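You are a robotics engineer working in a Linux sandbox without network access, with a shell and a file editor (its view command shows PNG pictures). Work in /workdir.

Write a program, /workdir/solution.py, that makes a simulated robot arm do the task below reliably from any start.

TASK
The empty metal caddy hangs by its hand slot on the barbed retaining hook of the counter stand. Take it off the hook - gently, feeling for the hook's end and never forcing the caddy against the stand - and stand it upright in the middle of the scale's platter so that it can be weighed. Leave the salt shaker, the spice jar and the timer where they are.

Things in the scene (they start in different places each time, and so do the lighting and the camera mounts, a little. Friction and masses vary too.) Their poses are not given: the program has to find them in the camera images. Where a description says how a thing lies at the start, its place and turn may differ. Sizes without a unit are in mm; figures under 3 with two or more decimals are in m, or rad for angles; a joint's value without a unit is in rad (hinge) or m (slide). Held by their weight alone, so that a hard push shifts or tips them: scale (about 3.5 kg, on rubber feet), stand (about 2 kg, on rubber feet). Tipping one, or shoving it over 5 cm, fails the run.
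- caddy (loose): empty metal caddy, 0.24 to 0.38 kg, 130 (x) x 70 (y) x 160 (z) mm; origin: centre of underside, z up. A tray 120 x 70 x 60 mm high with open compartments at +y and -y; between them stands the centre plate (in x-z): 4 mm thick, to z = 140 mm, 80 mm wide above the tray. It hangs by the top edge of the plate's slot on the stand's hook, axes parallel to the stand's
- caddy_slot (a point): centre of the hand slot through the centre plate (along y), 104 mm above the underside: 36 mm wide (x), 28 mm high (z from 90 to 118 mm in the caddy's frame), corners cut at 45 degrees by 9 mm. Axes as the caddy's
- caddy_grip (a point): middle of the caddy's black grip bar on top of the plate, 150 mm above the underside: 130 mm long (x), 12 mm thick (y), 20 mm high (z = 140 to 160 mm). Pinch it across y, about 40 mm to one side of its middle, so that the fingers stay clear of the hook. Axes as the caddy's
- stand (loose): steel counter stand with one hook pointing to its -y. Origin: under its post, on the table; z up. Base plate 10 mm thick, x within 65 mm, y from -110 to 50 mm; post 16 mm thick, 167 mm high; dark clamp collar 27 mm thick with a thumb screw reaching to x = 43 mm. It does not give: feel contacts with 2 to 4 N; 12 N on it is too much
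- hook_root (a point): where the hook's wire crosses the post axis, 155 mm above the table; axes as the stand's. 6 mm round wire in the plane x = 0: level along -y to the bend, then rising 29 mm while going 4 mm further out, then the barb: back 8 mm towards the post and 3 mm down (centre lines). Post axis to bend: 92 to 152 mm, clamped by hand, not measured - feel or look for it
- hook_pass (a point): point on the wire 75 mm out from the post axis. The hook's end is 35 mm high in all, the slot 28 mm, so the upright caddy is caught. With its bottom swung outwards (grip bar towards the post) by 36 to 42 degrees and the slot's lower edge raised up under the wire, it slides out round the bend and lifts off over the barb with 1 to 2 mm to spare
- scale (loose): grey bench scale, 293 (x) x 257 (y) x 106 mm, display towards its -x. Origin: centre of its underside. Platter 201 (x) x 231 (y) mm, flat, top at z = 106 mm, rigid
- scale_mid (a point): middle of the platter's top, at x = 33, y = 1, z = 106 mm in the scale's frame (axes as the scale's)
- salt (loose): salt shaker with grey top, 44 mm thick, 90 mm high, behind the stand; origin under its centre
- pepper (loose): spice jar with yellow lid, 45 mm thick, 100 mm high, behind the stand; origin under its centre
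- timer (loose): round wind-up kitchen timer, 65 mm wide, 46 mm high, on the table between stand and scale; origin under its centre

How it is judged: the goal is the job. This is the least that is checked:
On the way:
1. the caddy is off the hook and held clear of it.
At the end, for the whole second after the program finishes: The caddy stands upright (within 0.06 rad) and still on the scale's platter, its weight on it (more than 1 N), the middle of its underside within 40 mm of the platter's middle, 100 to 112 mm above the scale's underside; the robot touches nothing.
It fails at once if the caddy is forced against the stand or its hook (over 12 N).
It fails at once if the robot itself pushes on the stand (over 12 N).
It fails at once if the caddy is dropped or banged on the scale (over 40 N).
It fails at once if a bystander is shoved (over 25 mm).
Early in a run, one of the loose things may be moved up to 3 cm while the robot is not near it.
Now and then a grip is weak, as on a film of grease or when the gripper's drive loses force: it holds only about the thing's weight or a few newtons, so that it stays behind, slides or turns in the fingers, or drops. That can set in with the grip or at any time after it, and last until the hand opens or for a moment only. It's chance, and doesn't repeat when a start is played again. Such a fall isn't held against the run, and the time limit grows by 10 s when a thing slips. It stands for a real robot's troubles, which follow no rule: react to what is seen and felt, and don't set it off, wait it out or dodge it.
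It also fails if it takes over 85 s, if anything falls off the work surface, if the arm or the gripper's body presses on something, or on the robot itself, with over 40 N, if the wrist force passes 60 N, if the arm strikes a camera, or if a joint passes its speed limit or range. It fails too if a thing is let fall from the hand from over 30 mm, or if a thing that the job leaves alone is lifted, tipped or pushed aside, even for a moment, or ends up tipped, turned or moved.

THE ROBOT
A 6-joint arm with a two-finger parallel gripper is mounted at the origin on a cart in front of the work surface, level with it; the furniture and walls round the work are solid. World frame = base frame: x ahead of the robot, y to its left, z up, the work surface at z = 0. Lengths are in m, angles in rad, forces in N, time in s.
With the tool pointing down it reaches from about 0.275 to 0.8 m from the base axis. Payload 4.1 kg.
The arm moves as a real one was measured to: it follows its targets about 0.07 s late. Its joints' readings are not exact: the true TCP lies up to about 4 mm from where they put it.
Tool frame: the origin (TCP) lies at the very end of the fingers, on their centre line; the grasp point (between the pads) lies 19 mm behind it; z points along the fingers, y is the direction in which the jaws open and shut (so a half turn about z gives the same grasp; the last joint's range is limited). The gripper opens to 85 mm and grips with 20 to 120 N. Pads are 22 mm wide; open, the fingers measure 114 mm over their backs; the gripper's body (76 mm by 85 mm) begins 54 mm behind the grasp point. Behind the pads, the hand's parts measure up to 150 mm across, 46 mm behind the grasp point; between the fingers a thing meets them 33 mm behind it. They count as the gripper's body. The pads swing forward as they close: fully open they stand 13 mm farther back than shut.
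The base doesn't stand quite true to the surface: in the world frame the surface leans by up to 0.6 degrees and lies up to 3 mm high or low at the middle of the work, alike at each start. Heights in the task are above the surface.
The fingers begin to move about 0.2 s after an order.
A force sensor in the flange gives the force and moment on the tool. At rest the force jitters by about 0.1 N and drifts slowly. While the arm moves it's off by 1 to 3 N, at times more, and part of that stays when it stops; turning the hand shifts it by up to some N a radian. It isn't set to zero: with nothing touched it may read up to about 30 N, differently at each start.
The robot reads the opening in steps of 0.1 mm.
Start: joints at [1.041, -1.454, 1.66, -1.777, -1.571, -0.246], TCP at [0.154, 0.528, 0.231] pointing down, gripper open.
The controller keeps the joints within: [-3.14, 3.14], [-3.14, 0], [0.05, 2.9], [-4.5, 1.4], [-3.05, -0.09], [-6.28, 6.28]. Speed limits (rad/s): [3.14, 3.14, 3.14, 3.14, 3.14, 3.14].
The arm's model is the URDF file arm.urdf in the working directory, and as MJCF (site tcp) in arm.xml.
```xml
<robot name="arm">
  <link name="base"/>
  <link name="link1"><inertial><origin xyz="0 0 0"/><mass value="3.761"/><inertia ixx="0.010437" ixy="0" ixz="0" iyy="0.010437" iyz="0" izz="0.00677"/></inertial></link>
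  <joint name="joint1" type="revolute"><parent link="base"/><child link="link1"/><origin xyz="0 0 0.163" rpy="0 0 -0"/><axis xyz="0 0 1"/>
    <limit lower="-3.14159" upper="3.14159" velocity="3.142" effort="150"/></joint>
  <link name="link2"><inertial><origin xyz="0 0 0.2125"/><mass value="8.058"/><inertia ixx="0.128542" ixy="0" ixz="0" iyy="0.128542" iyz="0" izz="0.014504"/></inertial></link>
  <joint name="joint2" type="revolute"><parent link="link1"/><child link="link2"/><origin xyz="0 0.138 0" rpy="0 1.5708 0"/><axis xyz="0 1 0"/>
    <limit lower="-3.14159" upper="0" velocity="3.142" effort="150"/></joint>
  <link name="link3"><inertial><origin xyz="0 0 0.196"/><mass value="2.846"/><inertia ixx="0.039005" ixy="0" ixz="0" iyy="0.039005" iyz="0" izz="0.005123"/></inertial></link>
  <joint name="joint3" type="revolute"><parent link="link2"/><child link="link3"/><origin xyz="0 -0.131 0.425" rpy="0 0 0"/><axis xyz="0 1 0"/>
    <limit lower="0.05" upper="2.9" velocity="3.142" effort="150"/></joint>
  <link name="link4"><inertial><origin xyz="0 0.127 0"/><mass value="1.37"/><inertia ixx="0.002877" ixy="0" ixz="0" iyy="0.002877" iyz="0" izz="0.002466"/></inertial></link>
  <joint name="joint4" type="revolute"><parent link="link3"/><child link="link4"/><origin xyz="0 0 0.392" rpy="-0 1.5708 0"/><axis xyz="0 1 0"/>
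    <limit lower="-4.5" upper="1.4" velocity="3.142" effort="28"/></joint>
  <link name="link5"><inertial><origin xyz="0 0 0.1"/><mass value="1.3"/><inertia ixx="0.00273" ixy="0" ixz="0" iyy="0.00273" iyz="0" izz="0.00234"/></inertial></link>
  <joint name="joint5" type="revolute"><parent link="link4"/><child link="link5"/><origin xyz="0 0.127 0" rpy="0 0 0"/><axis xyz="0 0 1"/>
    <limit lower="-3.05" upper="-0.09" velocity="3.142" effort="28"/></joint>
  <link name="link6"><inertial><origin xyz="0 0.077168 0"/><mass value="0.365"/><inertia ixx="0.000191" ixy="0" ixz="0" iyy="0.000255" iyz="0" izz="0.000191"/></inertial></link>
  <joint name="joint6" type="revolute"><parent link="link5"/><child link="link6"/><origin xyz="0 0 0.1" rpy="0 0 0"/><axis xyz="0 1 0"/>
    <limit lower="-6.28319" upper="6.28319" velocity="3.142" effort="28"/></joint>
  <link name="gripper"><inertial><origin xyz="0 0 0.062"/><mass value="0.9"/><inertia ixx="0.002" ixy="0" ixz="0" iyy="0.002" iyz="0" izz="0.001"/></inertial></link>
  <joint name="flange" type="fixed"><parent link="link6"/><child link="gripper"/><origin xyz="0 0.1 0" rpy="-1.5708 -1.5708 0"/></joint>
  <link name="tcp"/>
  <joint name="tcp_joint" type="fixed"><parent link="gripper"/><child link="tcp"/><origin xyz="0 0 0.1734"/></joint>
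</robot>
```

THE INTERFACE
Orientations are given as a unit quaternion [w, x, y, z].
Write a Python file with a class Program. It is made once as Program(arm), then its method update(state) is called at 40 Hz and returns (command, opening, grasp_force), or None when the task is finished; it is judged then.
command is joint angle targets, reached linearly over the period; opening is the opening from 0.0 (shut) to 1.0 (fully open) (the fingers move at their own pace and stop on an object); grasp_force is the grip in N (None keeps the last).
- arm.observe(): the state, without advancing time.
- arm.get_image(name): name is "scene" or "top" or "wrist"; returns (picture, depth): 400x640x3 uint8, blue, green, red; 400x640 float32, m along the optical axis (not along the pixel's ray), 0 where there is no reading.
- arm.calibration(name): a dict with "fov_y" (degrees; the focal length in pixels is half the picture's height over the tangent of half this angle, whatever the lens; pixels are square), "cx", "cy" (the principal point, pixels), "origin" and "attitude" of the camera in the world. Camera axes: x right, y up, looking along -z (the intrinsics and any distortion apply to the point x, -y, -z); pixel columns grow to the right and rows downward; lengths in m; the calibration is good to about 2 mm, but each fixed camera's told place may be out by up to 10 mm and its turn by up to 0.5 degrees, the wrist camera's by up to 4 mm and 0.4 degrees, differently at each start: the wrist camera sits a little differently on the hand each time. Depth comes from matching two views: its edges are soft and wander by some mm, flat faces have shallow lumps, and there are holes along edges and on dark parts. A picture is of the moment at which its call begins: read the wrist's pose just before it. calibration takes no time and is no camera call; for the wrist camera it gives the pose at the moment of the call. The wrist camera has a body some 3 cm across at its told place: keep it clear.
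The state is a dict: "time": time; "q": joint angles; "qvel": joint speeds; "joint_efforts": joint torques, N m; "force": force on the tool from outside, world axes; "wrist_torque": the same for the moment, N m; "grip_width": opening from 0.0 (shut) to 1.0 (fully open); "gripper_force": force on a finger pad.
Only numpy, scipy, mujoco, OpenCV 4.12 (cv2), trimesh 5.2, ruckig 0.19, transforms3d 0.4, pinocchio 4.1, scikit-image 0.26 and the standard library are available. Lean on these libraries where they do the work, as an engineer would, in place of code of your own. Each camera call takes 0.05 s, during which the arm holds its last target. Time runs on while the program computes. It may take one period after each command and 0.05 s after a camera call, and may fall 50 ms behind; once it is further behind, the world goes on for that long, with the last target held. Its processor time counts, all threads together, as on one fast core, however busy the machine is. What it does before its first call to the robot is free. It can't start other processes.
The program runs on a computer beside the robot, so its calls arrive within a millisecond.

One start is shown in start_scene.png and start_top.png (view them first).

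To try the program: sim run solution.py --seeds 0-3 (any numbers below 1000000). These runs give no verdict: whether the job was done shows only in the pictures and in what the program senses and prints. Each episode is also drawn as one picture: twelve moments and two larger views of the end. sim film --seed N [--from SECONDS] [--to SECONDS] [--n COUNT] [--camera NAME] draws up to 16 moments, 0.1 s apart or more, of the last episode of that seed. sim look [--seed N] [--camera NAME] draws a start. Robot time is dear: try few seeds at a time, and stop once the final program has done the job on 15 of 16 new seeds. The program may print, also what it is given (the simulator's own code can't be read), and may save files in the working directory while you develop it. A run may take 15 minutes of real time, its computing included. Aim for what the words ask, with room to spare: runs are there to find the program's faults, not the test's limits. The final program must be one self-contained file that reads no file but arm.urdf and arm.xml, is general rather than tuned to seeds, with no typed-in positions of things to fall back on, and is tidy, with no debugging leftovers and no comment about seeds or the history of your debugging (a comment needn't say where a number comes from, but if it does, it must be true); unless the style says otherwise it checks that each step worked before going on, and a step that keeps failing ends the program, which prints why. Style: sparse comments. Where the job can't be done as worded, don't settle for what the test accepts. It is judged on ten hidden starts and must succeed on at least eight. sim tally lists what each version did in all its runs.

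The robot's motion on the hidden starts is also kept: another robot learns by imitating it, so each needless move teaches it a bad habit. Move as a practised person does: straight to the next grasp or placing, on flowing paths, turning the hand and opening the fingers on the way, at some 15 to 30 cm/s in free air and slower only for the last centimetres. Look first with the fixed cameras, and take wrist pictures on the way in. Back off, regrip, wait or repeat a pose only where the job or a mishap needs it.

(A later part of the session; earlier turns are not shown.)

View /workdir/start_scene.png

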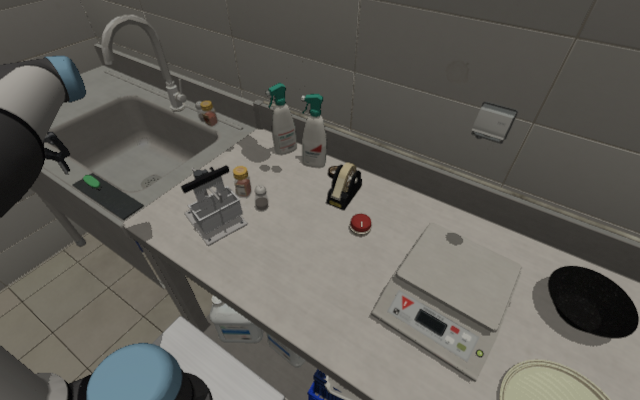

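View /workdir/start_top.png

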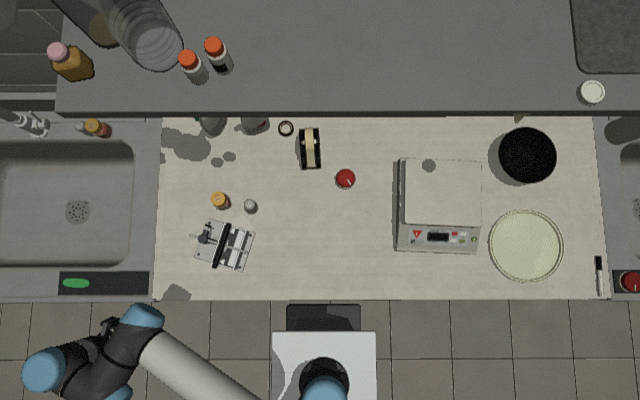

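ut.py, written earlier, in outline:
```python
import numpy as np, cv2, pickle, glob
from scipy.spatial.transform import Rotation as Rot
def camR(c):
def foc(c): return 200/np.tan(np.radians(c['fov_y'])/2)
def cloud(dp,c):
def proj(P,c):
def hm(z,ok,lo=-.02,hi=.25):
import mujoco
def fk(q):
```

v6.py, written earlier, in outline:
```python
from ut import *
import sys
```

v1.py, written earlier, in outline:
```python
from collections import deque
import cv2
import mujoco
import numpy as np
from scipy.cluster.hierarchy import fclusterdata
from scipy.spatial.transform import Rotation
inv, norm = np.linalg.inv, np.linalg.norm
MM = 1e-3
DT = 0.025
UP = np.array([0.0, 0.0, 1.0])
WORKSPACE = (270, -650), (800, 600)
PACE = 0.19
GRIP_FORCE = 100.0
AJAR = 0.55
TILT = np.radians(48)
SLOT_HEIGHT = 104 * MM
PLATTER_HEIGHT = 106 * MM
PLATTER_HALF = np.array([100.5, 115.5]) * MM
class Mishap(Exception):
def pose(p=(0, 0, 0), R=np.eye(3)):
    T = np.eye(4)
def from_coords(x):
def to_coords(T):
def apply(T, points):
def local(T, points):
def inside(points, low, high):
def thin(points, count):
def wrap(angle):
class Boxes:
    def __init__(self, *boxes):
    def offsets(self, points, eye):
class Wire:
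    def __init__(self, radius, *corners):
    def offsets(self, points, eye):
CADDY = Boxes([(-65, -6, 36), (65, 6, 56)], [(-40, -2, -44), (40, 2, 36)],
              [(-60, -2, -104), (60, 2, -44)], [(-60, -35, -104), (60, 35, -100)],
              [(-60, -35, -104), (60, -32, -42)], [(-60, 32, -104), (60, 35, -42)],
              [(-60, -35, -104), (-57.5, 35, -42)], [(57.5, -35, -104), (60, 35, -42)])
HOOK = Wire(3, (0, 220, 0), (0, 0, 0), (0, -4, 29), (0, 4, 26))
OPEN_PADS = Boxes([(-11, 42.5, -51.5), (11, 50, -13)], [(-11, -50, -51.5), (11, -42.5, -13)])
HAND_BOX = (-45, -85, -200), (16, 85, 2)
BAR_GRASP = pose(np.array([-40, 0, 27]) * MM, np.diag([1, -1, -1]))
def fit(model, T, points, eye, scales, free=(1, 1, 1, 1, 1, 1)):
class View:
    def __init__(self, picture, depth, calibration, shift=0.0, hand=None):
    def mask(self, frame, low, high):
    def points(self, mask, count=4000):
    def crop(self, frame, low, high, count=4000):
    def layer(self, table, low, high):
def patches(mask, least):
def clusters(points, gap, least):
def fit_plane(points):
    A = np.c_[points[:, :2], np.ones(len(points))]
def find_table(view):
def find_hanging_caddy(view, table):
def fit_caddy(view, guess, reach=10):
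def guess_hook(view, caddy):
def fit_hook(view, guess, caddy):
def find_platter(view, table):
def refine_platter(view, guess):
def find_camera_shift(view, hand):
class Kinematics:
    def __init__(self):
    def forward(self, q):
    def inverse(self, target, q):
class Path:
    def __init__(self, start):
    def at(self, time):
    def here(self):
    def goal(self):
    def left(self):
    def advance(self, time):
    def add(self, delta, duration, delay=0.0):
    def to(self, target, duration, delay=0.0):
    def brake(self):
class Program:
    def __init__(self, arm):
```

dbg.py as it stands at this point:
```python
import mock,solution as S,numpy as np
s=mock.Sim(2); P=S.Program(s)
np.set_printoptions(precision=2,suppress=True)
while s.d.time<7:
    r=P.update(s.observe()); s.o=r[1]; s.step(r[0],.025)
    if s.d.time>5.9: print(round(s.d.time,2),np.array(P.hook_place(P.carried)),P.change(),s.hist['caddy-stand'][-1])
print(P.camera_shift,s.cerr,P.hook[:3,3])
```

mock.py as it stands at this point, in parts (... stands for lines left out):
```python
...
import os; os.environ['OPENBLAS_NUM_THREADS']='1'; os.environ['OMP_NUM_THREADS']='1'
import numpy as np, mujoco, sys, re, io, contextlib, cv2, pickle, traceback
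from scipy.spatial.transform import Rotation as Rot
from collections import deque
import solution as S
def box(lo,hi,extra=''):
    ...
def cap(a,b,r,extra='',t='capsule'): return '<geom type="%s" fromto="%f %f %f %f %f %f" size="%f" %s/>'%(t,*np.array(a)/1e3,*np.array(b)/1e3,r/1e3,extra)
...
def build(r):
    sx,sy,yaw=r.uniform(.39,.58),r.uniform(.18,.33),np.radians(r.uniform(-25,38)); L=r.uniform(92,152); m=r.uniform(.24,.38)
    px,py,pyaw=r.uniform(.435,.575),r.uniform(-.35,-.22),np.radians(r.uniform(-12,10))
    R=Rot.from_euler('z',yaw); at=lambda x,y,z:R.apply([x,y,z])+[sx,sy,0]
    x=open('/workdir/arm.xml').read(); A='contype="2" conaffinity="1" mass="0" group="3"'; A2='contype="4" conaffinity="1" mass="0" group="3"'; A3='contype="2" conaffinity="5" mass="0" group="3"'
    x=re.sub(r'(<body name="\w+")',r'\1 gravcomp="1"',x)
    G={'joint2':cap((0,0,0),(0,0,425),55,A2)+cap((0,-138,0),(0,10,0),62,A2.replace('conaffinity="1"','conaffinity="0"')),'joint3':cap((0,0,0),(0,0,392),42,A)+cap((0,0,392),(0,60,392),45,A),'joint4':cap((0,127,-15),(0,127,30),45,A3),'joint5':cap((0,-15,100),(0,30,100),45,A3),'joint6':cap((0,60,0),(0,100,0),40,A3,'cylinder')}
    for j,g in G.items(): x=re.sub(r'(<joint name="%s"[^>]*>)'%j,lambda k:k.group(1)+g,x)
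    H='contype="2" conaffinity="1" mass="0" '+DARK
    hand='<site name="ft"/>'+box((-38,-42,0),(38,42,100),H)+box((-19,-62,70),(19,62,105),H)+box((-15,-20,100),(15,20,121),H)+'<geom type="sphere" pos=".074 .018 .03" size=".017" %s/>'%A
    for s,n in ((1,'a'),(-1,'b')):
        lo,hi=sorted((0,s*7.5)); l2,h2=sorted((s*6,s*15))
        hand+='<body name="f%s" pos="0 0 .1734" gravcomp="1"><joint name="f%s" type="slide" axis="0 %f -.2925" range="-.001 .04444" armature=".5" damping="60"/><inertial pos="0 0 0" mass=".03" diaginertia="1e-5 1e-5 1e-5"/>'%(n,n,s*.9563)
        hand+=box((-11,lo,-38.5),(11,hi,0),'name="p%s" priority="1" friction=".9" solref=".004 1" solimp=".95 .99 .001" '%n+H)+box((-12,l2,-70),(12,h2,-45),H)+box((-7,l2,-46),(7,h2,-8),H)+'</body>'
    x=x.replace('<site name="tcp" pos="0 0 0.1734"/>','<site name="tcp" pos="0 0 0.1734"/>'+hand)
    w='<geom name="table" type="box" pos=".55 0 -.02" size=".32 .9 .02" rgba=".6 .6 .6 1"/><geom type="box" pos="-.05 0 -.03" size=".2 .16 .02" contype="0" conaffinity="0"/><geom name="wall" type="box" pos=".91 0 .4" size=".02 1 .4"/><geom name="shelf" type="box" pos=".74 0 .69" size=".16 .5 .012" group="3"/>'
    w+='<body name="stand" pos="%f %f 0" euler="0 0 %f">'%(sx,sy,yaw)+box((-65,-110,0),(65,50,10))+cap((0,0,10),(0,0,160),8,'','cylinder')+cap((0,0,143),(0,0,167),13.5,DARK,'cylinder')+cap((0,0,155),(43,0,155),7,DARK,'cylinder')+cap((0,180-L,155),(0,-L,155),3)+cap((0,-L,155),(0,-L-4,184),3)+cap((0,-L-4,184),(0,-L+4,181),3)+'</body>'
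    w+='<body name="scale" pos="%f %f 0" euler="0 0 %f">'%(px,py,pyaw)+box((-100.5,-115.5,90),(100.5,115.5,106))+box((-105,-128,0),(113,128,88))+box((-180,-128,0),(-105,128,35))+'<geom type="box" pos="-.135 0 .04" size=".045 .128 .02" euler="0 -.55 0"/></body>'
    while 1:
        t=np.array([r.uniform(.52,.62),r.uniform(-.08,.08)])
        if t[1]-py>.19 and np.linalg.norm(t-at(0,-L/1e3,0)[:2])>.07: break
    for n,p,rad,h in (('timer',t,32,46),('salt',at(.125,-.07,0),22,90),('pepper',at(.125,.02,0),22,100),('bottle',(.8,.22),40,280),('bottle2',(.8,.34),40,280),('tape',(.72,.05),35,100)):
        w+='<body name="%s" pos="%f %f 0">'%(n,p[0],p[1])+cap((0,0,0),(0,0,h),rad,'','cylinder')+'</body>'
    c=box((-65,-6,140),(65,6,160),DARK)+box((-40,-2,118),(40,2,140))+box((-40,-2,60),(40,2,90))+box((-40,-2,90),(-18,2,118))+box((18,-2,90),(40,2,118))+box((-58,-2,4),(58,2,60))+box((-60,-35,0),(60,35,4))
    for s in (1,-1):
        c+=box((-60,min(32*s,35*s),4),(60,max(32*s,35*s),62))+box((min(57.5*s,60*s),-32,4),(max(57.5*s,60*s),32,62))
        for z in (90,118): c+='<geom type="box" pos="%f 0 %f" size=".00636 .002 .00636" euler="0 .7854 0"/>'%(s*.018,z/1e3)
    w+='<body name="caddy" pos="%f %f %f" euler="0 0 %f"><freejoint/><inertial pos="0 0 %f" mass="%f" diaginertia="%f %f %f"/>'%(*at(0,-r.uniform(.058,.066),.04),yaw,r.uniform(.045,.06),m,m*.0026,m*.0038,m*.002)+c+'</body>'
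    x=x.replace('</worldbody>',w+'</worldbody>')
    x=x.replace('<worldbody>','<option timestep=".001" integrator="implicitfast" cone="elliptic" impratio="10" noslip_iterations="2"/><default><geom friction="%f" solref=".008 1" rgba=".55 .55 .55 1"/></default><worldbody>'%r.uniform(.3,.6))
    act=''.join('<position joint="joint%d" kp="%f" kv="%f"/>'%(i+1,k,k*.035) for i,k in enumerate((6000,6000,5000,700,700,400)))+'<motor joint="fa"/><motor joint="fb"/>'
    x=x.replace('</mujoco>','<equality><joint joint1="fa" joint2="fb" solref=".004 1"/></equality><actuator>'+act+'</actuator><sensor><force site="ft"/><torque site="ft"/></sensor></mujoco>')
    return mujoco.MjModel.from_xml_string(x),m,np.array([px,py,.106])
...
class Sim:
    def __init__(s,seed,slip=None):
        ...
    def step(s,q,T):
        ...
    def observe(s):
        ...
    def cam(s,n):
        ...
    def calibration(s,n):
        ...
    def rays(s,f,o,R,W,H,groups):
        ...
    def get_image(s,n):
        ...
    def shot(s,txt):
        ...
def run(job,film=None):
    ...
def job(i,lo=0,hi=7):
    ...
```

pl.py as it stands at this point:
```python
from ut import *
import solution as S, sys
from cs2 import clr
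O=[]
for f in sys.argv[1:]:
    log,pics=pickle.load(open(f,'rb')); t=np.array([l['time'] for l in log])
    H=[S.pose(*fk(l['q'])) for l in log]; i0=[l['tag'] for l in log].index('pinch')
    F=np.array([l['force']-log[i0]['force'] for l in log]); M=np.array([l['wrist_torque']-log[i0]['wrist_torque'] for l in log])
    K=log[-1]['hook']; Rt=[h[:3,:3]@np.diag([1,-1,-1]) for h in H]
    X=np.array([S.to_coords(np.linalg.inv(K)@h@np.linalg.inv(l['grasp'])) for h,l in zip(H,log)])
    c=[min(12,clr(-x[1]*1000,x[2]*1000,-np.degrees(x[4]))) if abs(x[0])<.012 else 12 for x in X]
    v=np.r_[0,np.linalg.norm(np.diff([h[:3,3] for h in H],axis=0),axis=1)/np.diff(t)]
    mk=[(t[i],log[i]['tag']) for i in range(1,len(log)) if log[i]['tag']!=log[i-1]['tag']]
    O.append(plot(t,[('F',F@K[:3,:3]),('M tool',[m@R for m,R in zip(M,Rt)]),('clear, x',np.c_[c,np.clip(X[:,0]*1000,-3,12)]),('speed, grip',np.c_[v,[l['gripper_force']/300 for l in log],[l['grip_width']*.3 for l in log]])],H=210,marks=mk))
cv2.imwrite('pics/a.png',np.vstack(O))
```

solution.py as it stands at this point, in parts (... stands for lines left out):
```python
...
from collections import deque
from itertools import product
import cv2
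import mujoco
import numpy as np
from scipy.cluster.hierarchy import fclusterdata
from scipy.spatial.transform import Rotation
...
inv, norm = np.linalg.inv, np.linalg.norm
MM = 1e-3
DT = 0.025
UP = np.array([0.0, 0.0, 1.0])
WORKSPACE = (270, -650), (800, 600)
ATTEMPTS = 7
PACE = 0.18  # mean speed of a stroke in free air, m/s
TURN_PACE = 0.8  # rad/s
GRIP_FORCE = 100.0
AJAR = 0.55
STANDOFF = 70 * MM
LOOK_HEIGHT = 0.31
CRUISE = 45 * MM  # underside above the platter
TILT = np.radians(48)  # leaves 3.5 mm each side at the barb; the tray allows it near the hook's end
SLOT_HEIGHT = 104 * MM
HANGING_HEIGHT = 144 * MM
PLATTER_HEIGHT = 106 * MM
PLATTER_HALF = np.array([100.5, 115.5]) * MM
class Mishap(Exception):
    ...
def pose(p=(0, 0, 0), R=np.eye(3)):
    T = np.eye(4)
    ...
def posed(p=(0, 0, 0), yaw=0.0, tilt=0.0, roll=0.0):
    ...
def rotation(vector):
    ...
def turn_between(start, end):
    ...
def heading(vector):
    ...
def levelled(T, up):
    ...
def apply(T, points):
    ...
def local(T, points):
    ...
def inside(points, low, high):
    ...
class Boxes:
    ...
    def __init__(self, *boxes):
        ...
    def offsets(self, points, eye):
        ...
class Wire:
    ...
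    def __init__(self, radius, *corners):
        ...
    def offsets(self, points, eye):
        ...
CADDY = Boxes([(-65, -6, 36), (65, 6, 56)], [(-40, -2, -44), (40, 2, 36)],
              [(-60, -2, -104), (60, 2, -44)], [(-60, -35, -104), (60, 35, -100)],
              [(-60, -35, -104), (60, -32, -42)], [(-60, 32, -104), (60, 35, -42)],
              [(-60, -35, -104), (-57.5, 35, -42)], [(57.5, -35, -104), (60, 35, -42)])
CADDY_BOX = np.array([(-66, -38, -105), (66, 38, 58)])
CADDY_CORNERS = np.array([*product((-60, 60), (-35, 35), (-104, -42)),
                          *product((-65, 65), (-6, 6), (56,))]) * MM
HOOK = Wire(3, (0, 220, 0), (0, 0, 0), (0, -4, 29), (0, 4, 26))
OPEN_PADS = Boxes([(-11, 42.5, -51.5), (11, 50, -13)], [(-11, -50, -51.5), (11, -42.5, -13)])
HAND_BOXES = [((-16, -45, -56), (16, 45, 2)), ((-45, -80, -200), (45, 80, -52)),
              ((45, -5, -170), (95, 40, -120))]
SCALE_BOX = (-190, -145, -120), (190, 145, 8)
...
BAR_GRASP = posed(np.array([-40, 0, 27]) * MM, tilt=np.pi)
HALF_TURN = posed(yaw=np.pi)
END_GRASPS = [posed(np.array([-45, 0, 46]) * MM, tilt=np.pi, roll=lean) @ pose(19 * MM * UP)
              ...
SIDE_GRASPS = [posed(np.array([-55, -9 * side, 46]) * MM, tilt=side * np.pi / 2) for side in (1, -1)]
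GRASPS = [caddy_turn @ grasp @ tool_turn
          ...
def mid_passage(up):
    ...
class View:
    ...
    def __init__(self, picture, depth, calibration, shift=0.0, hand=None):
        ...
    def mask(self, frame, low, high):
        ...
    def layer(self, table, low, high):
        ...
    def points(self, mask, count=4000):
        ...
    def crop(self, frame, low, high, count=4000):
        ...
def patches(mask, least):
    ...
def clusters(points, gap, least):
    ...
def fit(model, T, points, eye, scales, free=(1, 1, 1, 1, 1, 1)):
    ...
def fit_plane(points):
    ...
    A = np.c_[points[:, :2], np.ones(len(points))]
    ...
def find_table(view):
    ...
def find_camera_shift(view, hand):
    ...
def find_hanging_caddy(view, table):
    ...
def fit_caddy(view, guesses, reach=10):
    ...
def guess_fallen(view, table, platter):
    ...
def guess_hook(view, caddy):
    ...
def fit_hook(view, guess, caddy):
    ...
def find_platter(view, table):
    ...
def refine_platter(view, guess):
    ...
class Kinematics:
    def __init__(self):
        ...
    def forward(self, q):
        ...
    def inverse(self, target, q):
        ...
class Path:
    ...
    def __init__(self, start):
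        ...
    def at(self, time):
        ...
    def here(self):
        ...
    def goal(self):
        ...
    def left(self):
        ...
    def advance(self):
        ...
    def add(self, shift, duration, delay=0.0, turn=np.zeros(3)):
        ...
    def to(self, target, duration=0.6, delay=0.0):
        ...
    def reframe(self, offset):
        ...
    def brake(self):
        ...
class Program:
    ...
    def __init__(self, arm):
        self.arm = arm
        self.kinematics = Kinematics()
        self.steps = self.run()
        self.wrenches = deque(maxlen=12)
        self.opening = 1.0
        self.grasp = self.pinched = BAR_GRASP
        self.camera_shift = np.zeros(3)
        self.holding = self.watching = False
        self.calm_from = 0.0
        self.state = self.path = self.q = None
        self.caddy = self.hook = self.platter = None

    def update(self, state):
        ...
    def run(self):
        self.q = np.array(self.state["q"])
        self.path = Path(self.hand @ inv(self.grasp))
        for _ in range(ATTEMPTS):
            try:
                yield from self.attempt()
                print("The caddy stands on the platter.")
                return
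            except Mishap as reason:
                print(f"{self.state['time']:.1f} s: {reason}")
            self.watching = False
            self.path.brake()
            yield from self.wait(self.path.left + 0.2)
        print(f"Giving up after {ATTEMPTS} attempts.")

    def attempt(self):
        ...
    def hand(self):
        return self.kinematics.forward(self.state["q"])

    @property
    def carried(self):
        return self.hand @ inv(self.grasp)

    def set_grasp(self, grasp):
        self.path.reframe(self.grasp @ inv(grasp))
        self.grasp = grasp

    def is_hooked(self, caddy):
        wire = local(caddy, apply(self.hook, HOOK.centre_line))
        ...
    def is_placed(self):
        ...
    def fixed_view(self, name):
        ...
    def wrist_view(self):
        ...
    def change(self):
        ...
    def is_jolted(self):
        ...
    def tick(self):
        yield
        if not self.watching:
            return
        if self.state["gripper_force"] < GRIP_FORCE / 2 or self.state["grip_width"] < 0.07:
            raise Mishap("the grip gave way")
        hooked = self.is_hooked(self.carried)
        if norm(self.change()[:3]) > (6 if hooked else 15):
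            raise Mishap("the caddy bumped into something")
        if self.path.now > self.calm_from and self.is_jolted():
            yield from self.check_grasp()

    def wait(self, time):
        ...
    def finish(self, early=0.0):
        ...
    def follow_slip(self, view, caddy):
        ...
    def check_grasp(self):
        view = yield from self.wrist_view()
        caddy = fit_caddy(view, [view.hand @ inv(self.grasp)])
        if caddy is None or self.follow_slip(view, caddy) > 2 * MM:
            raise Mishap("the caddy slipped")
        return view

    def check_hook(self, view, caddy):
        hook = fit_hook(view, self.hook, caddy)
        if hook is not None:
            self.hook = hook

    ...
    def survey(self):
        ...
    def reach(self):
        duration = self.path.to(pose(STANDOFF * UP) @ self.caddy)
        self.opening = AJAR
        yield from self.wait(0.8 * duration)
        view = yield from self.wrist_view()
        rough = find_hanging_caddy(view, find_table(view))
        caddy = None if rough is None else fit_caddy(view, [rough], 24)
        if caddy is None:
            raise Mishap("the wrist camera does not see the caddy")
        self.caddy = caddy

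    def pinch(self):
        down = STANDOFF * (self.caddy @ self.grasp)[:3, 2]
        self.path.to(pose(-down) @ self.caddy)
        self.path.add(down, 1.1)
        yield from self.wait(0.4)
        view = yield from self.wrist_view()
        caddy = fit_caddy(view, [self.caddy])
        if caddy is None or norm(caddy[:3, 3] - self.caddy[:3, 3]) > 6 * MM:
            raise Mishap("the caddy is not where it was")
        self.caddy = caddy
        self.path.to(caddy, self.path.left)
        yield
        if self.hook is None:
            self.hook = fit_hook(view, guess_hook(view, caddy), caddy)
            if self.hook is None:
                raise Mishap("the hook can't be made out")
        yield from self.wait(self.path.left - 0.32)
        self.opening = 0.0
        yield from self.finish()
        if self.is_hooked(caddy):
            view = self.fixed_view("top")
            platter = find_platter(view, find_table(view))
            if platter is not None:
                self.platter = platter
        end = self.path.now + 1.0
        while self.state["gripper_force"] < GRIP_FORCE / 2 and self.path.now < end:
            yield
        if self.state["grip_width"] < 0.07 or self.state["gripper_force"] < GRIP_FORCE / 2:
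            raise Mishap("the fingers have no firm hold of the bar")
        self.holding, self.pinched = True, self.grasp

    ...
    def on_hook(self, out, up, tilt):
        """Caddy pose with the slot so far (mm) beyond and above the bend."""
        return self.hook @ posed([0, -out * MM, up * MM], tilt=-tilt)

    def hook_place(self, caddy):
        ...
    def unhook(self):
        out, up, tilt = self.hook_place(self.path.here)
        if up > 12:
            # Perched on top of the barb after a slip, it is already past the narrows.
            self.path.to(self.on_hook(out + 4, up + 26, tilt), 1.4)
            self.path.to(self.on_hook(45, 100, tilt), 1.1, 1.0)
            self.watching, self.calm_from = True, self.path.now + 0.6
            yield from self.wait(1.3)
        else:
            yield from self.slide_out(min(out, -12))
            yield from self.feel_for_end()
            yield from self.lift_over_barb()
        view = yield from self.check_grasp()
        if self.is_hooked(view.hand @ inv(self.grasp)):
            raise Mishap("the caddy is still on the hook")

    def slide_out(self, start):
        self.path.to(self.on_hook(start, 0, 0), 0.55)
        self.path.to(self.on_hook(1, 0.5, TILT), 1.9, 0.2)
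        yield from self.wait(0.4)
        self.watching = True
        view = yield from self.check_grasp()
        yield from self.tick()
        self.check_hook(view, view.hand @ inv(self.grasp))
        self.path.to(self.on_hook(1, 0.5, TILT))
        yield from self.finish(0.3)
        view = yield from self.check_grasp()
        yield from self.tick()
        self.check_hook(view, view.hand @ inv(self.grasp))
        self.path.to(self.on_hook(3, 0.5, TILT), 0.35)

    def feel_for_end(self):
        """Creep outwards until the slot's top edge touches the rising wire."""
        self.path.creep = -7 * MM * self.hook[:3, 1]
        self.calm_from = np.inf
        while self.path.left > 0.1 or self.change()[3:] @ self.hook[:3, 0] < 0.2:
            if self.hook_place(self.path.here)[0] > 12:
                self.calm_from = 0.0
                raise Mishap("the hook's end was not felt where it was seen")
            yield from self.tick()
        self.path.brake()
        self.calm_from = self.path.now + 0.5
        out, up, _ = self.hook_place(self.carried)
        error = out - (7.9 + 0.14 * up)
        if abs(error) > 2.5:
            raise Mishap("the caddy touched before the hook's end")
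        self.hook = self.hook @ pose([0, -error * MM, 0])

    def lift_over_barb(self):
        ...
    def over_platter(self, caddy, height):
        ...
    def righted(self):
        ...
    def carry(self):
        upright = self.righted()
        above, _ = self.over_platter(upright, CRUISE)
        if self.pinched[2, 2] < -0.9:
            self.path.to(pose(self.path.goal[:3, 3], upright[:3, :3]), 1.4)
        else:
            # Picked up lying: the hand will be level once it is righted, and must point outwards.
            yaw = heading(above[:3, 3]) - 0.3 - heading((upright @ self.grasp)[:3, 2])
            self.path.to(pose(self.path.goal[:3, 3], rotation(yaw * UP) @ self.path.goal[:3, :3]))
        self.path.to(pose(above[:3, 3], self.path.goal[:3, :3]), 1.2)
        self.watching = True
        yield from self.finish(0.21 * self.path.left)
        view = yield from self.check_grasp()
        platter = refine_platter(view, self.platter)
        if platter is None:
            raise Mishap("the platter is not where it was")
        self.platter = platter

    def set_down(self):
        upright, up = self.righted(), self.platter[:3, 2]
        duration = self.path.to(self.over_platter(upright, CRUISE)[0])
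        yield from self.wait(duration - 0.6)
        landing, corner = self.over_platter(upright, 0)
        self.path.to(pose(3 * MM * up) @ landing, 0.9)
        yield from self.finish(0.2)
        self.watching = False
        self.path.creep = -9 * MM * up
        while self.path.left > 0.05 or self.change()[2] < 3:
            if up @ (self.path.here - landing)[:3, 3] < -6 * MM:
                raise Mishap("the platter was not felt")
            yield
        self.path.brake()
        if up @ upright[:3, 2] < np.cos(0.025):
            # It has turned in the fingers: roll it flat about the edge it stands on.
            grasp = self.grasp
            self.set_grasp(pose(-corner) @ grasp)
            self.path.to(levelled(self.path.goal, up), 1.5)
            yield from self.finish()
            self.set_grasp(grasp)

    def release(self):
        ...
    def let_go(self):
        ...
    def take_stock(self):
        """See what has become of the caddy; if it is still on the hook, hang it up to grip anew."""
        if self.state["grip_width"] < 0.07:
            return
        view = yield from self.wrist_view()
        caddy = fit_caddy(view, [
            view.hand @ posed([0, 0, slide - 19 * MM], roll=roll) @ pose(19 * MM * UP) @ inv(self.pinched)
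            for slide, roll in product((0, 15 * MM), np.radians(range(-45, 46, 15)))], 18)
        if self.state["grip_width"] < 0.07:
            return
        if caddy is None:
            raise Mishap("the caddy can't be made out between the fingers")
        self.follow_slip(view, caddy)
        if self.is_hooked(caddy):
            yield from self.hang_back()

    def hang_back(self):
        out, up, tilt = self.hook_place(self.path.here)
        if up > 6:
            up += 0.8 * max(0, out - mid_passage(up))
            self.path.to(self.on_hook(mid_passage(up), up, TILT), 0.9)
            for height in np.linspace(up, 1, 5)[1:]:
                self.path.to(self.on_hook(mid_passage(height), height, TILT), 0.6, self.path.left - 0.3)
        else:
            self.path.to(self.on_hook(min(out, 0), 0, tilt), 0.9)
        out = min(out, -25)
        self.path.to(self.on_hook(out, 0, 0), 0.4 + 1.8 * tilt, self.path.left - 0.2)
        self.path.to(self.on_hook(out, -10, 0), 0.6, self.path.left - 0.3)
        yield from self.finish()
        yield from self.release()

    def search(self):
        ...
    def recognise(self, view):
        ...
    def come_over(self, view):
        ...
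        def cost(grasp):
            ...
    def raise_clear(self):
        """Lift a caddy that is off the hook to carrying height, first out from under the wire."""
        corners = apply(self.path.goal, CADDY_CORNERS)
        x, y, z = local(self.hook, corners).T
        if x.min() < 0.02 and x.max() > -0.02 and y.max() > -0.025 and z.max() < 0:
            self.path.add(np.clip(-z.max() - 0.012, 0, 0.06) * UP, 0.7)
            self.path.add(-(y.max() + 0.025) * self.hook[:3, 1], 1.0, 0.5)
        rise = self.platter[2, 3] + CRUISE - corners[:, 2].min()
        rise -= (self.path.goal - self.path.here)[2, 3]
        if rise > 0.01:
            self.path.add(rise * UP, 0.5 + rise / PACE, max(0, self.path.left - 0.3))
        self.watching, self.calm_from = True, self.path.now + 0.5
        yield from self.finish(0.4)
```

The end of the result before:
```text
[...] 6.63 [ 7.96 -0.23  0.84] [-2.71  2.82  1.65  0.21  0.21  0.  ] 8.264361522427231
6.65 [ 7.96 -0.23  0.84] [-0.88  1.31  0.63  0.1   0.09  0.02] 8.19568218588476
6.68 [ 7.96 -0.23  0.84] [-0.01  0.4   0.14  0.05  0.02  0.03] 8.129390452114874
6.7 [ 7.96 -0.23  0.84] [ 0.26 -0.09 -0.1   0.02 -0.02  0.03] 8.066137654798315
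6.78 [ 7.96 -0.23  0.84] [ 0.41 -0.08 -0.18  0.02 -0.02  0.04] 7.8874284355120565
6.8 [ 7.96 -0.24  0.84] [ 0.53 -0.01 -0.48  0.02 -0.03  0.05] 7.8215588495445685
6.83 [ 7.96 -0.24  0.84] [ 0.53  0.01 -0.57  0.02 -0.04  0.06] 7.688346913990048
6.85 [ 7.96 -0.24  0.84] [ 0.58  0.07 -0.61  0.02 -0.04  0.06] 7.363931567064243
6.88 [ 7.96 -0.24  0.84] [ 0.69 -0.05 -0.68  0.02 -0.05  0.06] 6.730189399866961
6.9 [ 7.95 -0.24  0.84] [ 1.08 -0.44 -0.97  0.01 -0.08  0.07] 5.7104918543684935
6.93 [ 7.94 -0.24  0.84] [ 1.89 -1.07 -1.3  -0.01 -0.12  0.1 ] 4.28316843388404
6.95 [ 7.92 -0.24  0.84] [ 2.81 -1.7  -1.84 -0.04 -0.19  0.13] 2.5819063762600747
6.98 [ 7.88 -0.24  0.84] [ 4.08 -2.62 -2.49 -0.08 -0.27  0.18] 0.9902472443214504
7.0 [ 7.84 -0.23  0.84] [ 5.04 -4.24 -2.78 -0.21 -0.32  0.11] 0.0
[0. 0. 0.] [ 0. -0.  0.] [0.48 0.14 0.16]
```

```bash
cd /workdir; sim film --seed 9 --from 4.5 --to 8.4 --n 6 --camera wrist; cat > v11.py <<'E'
from solution import *
import ut,pickle,sys,glob
from v6 import scat
log,pics=pickle.load(open('data/r1594_7597.pkl','rb')); K=log[-1]['hook']; w=[p for p in pics if p[0]=='wrist'][1:5]; P=[]
for n,im,dp,c,st in w[:3]:
    H=pose(*ut.fk(st['q'])); v=View(im,dp,c,H[:3,:3]@log[-1]['shift'],H); P.append(local(K,v.points(v.layer(pose(),15,300),90000))*1000)
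P=np.vstack(P); a=scat(P[abs(P[:,0])<62],1,2,(-200,80),(-160,60),3); b=scat(P,1,0,(-200,80),(-80,140),3)
for l in log[::8]:
    if l['tag'] in('slide_out','lift_over_barb'):
        k=local(K,apply(pose(*ut.fk(l['q']))@inv(l['grasp']),CADDY_CORNERS[[0,1,3,2]]))*1000
        cv2.polylines(a,[np.int32(np.c_[(k[:,1]+200)*3,(60-k[:,2])*3])],True,(0,160,0))
cv2.line(b,(0,240),(999,240),(0,160,0))
cv2.imwrite('pics/a.png',np.vstack([np.hstack([a,b]),cv2.resize(np.hstack([w[1][1],w[3][1]]),(1680,525))]))
E
python3 v11.py
```

View /workdir/pics/a.png

```text
picture: /workdir/pics/part_0_9.png
```

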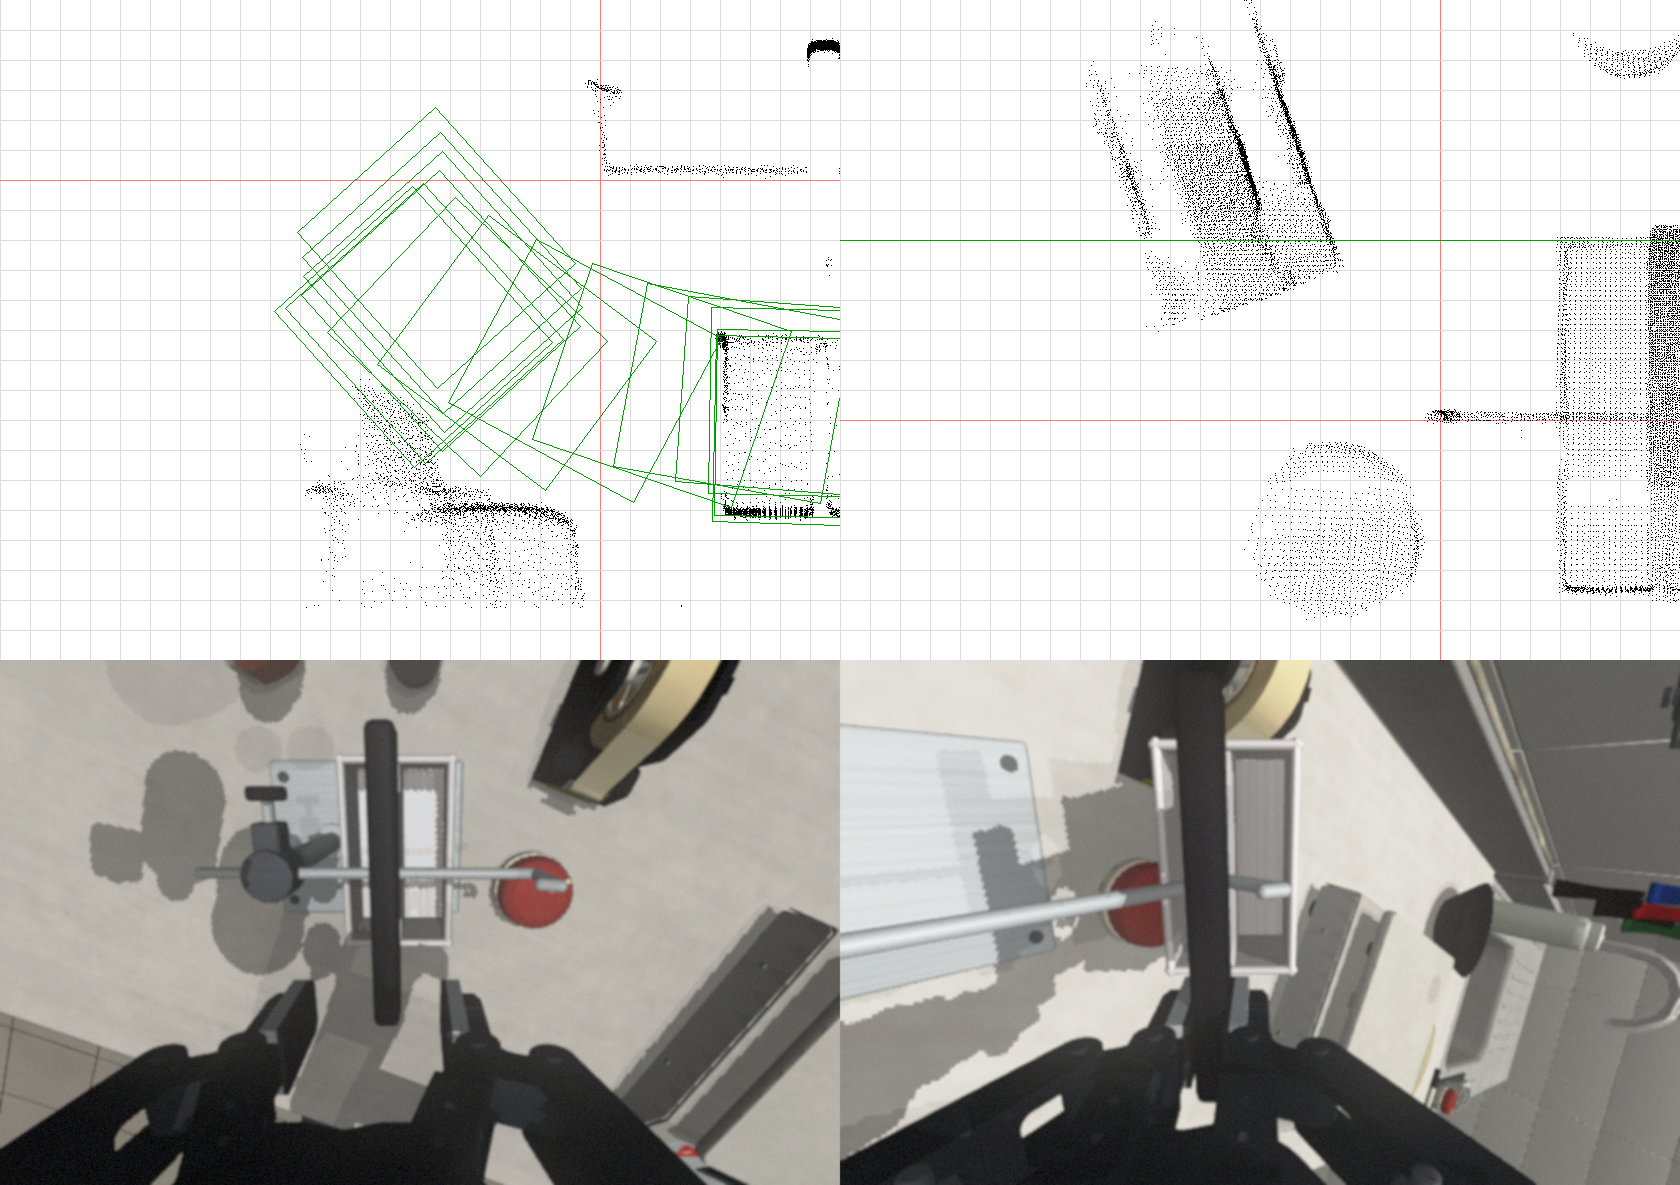

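```bash
cd /workdir; python3 pl.py data/r1594*; cat > v12.py <<'E'
from solution import *
import ut,pickle,sys,glob
from v6 import scat
log,pics=pickle.load(open('data/r1594_7597.pkl','rb')); K=log[-1]['hook']; w=[p for p in pics if p[0]=='wrist'][1:5]; P=[]
for n,im,dp,c,st in w[:3]:
    H=pose(*ut.fk(st['q'])); v=View(im,dp,c,H[:3,:3]@log[-1]['shift'],H); P.append(v.points(v.layer(pose(),15,300),90000))
P=np.vstack(P); P=P[inside(local(K,P),(20,-200,-160),(200,-20,0))]
for l in log[::6]:
    if l['tag'] in('slide_out','feel_for_end','lift_over_barb'):
        p=local(pose(*ut.fk(l['q']))@inv(l['grasp']),P); d=np.max(np.maximum([-.06,-.035,-.104]-p,p-[.06,.035,-.042]),axis=1); print(round(l['time'],2),l['tag'],(d<0).sum(),round(d.min()*1000,1))
E
python3 v12.py
```

View /workdir/pics/a.png

```text
4.05 slide_out 0 69.6
4.2 slide_out 0 69.9
4.35 slide_out 0 70.9
4.5 slide_out 0 69.1
4.65 slide_out 0 60.5
4.8 slide_out 0 45.0
4.95 slide_out 0 29.4
5.1 slide_out 0 19.4
5.25 slide_out 0 11.3
5.4 slide_out 0 3.8
5.55 slide_out 0 1.7
5.7 slide_out 2 -0.3
5.9 feel_for_end 69 -2.8
6.05 feel_for_end 121 -3.9
6.2 feel_for_end 193 -4.9
6.35 feel_for_end 229 -5.7
6.5 feel_for_end 253 -5.7
6.65 feel_for_end 277 -5.6
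6.8 feel_for_end 279 -5.8
6.95 lift_over_barb 279 -5.8
7.1 lift_over_barb 235 -5.6
7.25 lift_over_barb 87 -3.2
7.4 lift_over_barb 4 -0.7
7.55 lift_over_barb 0 1.5
7.7 lift_over_barb 0 2.7
7.85 lift_over_barb 0 4.9
8.0 lift_over_barb 0 6.4
Traceback (most recent call last):
  File "/workdir/pl.py", line 10, in <module>
    X=np.array([S.to_coords(np.linalg.inv(K)@h@np.linalg.inv(l['grasp'])) for h,l in zip(H,log)])
                ^^^^^^^^^^^
AttributeError: module 'solution' has no attribute 'to_coords'
```

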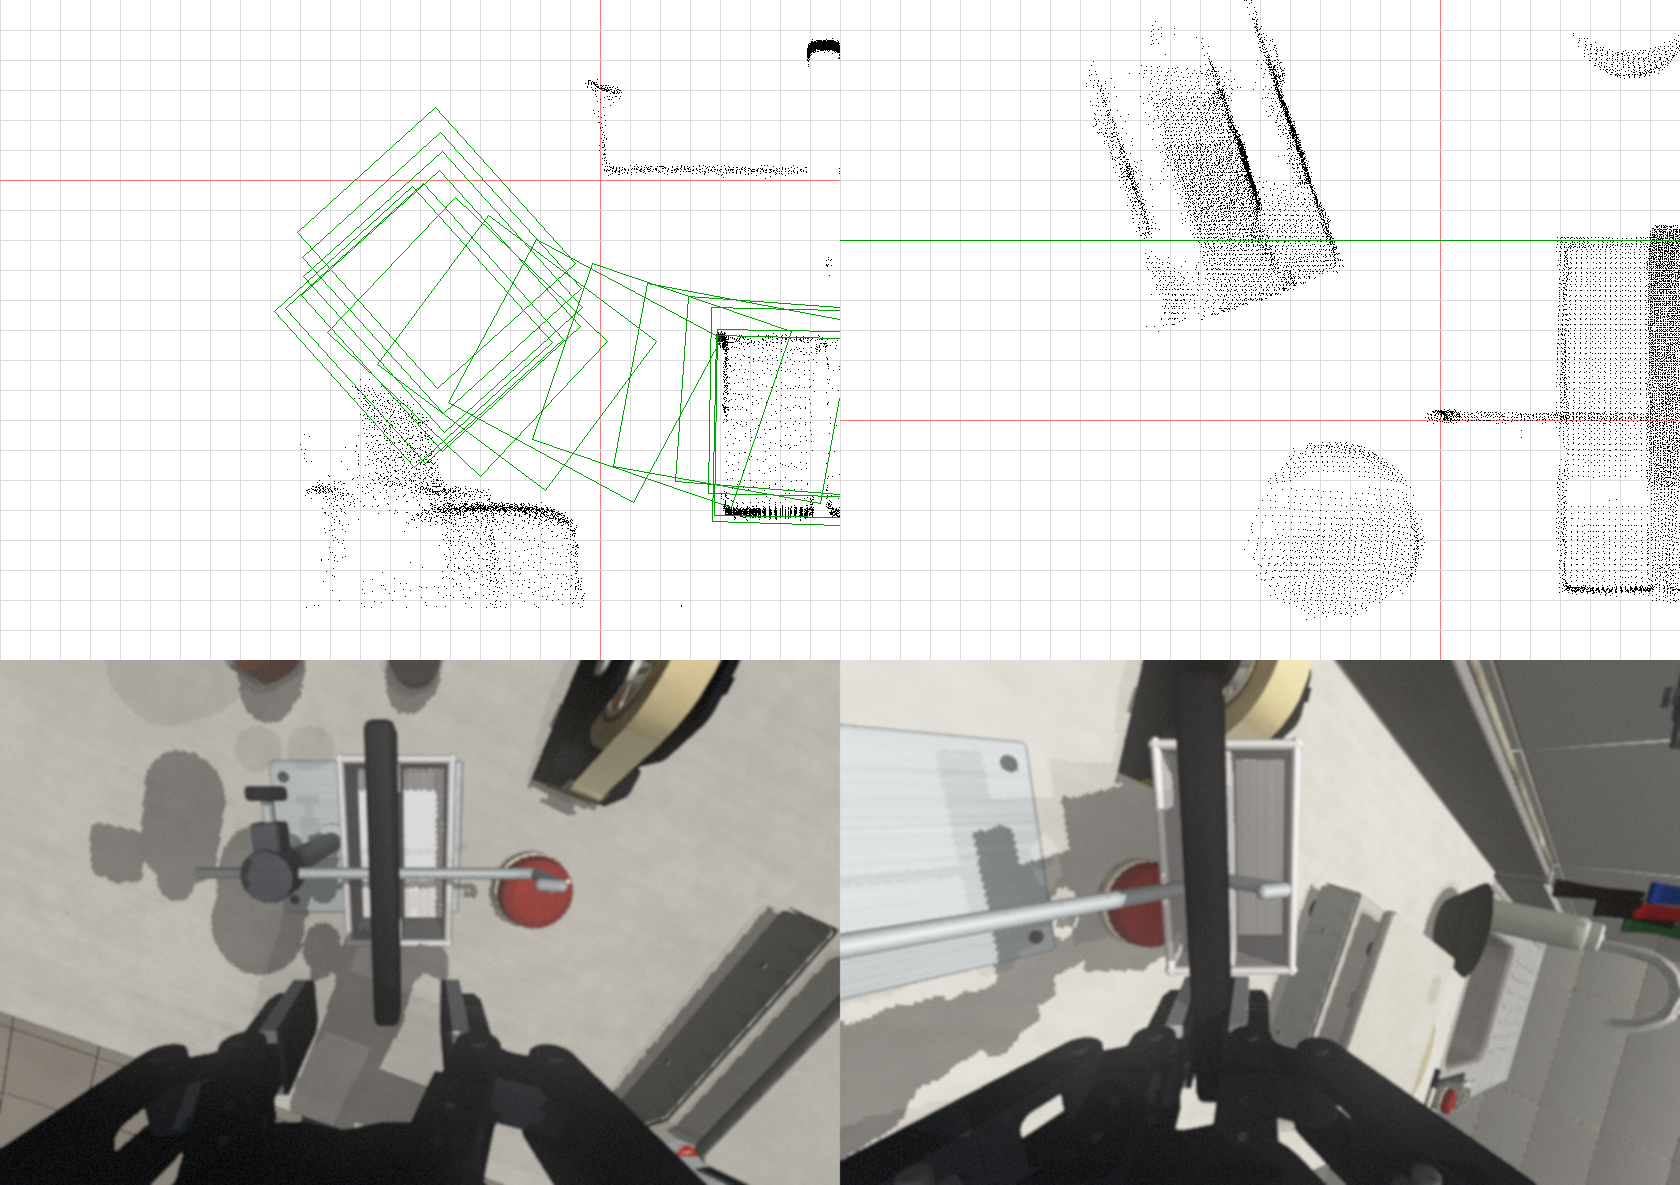

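```bash
cd /workdir; python3 - <<'E'
s=open('solution.py').read()
def rep(a,b):
    global s
    assert s.count(a)==1,(s.count(a),a); s=s.replace(a,b)
rep('''        self.calm_from = 0.0
        self.state =''','''        self.calm_from, self.guard_from = 0.0, np.inf
        self.swing = 0.0
        self.state =''')
rep('''            self.watching = False
            self.path.brake()
''','''            self.watching, self.guard_from = False, np.inf
            self.path.brake()
''')
rep('''        if not self.watching:
            return
        if self.state["gripper_force"] < GRIP_FORCE / 2 or self.state["grip_width"] < 0.07:
            raise Mishap("the grip gave way")
        hooked = self.is_hooked(self.carried)
        if norm(self.change()[:3]) > (6 if hooked else 15):
            raise Mishap("the caddy bumped into something")
        if self.path.now > self.calm_from and self.is_jolted():
            yield from self.check_grasp()
''','''        if self.path.now > self.guard_from:
            if norm(self.change()[:3]) > (6 if self.is_hooked(self.carried) else 15):
                raise Mishap("the caddy bumped into something")
        if self.watching:
            if self.is_shut or (self.firm and not self.is_squeezing):
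                raise Mishap("the grip gave way")
            if self.path.now > self.calm_from and self.is_jolted():
                yield from self.check_grasp()

    def watch(self, delay):
        """Look out for slips and bumps once the caddy's weight has been taken up."""
        self.watching, self.firm = True, self.is_squeezing
        self.calm_from = self.guard_from = self.path.now + delay
''')
rep("self.holding = self.watching = False","self.holding = self.watching = self.firm = False")
rep('''    def set_grasp(self''','''    @property
    def is_shut(self):
        return self.state["grip_width"] < 0.07

    @property
    def is_squeezing(self):
        return self.state["gripper_force"] > GRIP_FORCE / 2

    def set_grasp(self''')
rep('''        while self.state["gripper_force"] < GRIP_FORCE / 2 and self.path.now < end:
            yield
        if self.state["grip_width"] < 0.07 or self.state["gripper_force"] < GRIP_FORCE / 2:
''','''        while not self.is_squeezing and self.path.now < end:
            yield
        if self.is_shut or not self.is_squeezing:
''')
rep('''                raise Mishap("the hook can't be made out")
''','''                raise Mishap("the hook can't be made out")
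            yield
            self.choose_swing(view)
''')
rep('''        return self.hook @ posed([0, -out * MM, up * MM], tilt=-tilt)
''','''        return self.hook @ posed([0, -out * MM, up * MM], self.swing * tilt / TILT, -tilt)

    def choose_swing(self, view):
        """The least sideways swing that keeps the tilted tray clear of things beside the hook."""
        things = view.crop(self.hook, (-110, -150, -125), (110, -10, -15), 1500)
        sweep = [(-12, 1, 0.8 * TILT), (8, 0, TILT), (0, 20, TILT), (8, 45, TILT)]
        room = {}
        for self.swing in np.radians([0, -7, 7, -14, 14]):
            p = np.vstack([local(self.on_hook(*place), things) for place in sweep])
            gaps = np.max(np.maximum(CADDY_CORNERS[0] - p, p - CADDY_CORNERS[7]), axis=1)
            room[self.swing] = np.sort(np.r_[gaps, np.ones(3)])[2]
            if room[self.swing] > 4 * MM:
                break
        self.swing = max(room, key=room.get)
''')
rep('''            self.watching, self.calm_from = True, self.path.now + 0.6
''','''            self.watch(0.7)
''')
rep('''        self.path.to(self.on_hook(start, 0, 0), 0.55)
        self.path.to(self.on_hook(1, 0.5, TILT), 1.9, 0.2)
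        yield from self.wait(0.4)
        self.watching = True
''','''        self.path.to(self.on_hook(start, 4, 0), 0.6)
        self.path.to(self.on_hook(1, 0.5, TILT), 1.9, 0.2)
        self.watch(0.55)
        yield from self.wait(0.4)
''')
rep('''        self.calm_from = np.inf
        while self.path.left > 0.1 or self.change()[3:] @ self.hook[:3, 0] < 0.2:
            if self.hook_place(self.path.here)[0] > 12:
                self.calm_from = 0.0
                raise Mishap("the hook's end was not felt where it was seen")
            yield from self.tick()
        self.path.brake()
        self.calm_from = self.path.now + 0.5
''','''        yield from self.finish(0.1)
        while self.change()[3:] @ self.hook[:3, 0] < 0.18:
            if self.hook_place(self.path.here)[0] > 12:
                raise Mishap("the hook's end was not felt where it was seen")
            self.calm_from = self.path.now + 0.1
            yield from self.tick()
        self.path.brake()
        self.watch(0.6)
''')
rep('''        self.watching = True
        yield from self.finish(0.21''','''        yield from self.finish(0.21''')
rep('''        self.watching = False
        self.path.creep = -9''','''        self.watching, self.guard_from = False, np.inf
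        self.path.creep = -9''')
rep('''        if self.state["grip_width"] < 0.07:
            return
        view = yield from self.wrist_view()
        caddy = fit_caddy(view, [
            view.hand @ posed([0, 0, slide - 19 * MM], roll=roll) @ pose(19 * MM * UP) @ inv(self.pinched)
            for slide, roll in product((0, 15 * MM), np.radians(range(-45, 46, 15)))], 18)
        if self.state["grip_width"] < 0.07:
            return
''','''        view = yield from self.wrist_view()
        slips = product((0, 15 * MM), np.radians([0, -18, 18, -36, 36]),
                        [0] if self.is_squeezing else np.radians([0, -20, 20]))
        caddy = None if self.is_shut else fit_caddy(view, [
            view.hand @ posed((slide - 19 * MM) * UP, 0, tilt, roll) @ pose(19 * MM * UP) @ inv(self.pinched)
            for slide, roll, tilt in slips], 18)
        yield
        if self.is_shut:
            self.holding = False
            return
''')
rep('''        out = min(out, -25)
''','''        self.guard_from = self.path.now + 0.7
        out = min(out, -25)
''')
rep('''        yield from self.finish()
        yield from self.release()

    def search''','''        yield from self.finish(0.4)
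        self.guard_from = np.inf
        yield from self.finish()
        yield from self.release()

    def search''')
rep('''        self.watching, self.calm_from = True, self.path.now + 0.5
''','''        self.watch(0.5)
''')
open('solution.py','w').write(s)

s=open('mock.py').read()
rep("box((-19,-62,70),(19,62,105),H)","box((-12,-62,70),(12,62,100),H)")
rep("box((-12,l2,-70),(12,h2,-45),H)","box((-9,l2,-70),(9,h2,-45),H)")
rep("box((-38,-42,0),(38,42,100),H)","box((-38,-42,0),(38,42,70),H)+box((-30,-35,70),(30,35,100),H)")
rep("(6000,6000,5000,700,700,400)","(3000,3000,2500,300,300,200)")
rep('solref=".008 1" rgba','solref=".015 1" rgba')
rep("('tape',(.72,.05),35,100)","('tape',(.715,.045),35,90)")
rep("    sx,sy,yaw=r.uniform(.39,.58),r.uniform(.18,.33),np.radians(r.uniform(-25,38)); L=r.uniform(92,152); m=r.uniform(.24,.38)\n","""    while 1:
        sx,sy,yaw=r.uniform(.39,.58),r.uniform(.18,.33),np.radians(r.uniform(-25,38)); L=r.uniform(92,152); m=r.uniform(.24,.38)
        if sx+(L+60)/1e3*np.sin(yaw)<.63: break
""")
open('mock.py','w').write(s)
s=open('pl.py').read()
rep("import solution as S","import v1 as S"); open('pl.py','w').write(s)
E
python3 dbg.py | tail -32 | cut -c1-100 | awk 'NR%2==0'; python3 mock.py plain 0 12
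```

```text
6.23 [ 5.44 -0.88  0.83] [ 0.09  0.52  0.2   0.01  0.01 -0.  ] 0.0
6.28 [ 5.78 -0.9   0.83] [-0.04  0.5   0.05  0.01  0.01 -0.01] 0.0
6.33 [ 6.13 -0.9   0.83] [-0.22  0.13  0.06  0.02  0.   -0.01] 0.0
6.38 [ 6.48 -0.89  0.83] [-0.23  0.19 -0.28  0.01 -0.   -0.  ] 0.0
6.43 [ 6.84 -0.89  0.83] [ 0.02 -0.02 -0.03  0.01 -0.01 -0.01] 0.0
6.48 [ 7.14 -0.9   0.83] [-1.72  1.62  1.03  0.09  0.1  -0.02] 3.21657482984414
6.53 [ 7.77 -0.95  0.83] [-2.43  2.39  1.57  0.15  0.16 -0.02] 4.716452911083777
6.58 [ 7.85 -1.01  0.83] [-3.37  3.34  2.2   0.21  0.23 -0.03] 5.4175304121295245
6.63 [ 7.89 -1.03  0.83] [-2.94  2.71  2.07  0.2   0.21 -0.01] 3.4951058826124535
6.68 [ 7.8  -1.02  0.83] [ 1.29  0.01 -0.66  0.1  -0.05  0.12] 0.34453825304967994
6.73 [ 7.57 -0.94  0.83] [ 2.93 -3.03 -1.57 -0.17 -0.19  0.02] 0.0
6.83 [ 5.36 -0.34  0.84] [ 2.24 -2.34 -2.1  -0.18 -0.17  0.02] 0.0
6.88 [4.2  0.09 0.83] [ 2.23 -2.4  -1.94 -0.19 -0.18  0.01] 0.0
6.93 [3.01 0.61 0.83] [ 0.73 -1.79 -0.94 -0.12 -0.05 -0.01] 0.0
6.98 [1.4  1.44 0.83] [-0.34  0.13 -0.38  0.03  0.03  0.01] 0.0
[0. 0. 0.] [ 0. -0.  0.] [0.48 0.14 0.16]
OK   0 None t=12.8 off=3 qv=1.4 up=[-0.  0.  1.] {}
      
OK   1 None t=12.2 off=2 qv=1.5 up=[0. 0. 1.] {}
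      
OK   2 None t=12.9 off=3 qv=1.3 up=[-0.  0.  1.] {}
      
OK   3 None t=12.6 off=3 qv=1.4 up=[0. 0. 1.] {}
      
OK   4 None t=12.6 off=3 qv=1.4 up=[0. 0. 1.] {}
      
OK   5 None t=13.3 off=2 qv=1.1 up=[-0.  0.  1.] {}
      
OK   6 None t=12.6 off=2 qv=1.4 up=[-0.  0.  1.] {}
      
OK   7 None t=13.3 off=2 qv=1.2 up=[0. 0. 1.] {}
      
OK   8 None t=12.7 off=6 qv=1.4 up=[-0.  0.  1.] {}
      
OK   9 None t=12.9 off=4 qv=1.6 up=[-0.  0.  1.] {}
      
OK   10 None t=12.9 off=3 qv=1.2 up=[0. 0. 1.] {}
      
OK   11 None t=12.8 off=3 qv=1.3 up=[0. 0. 1.] {}
```

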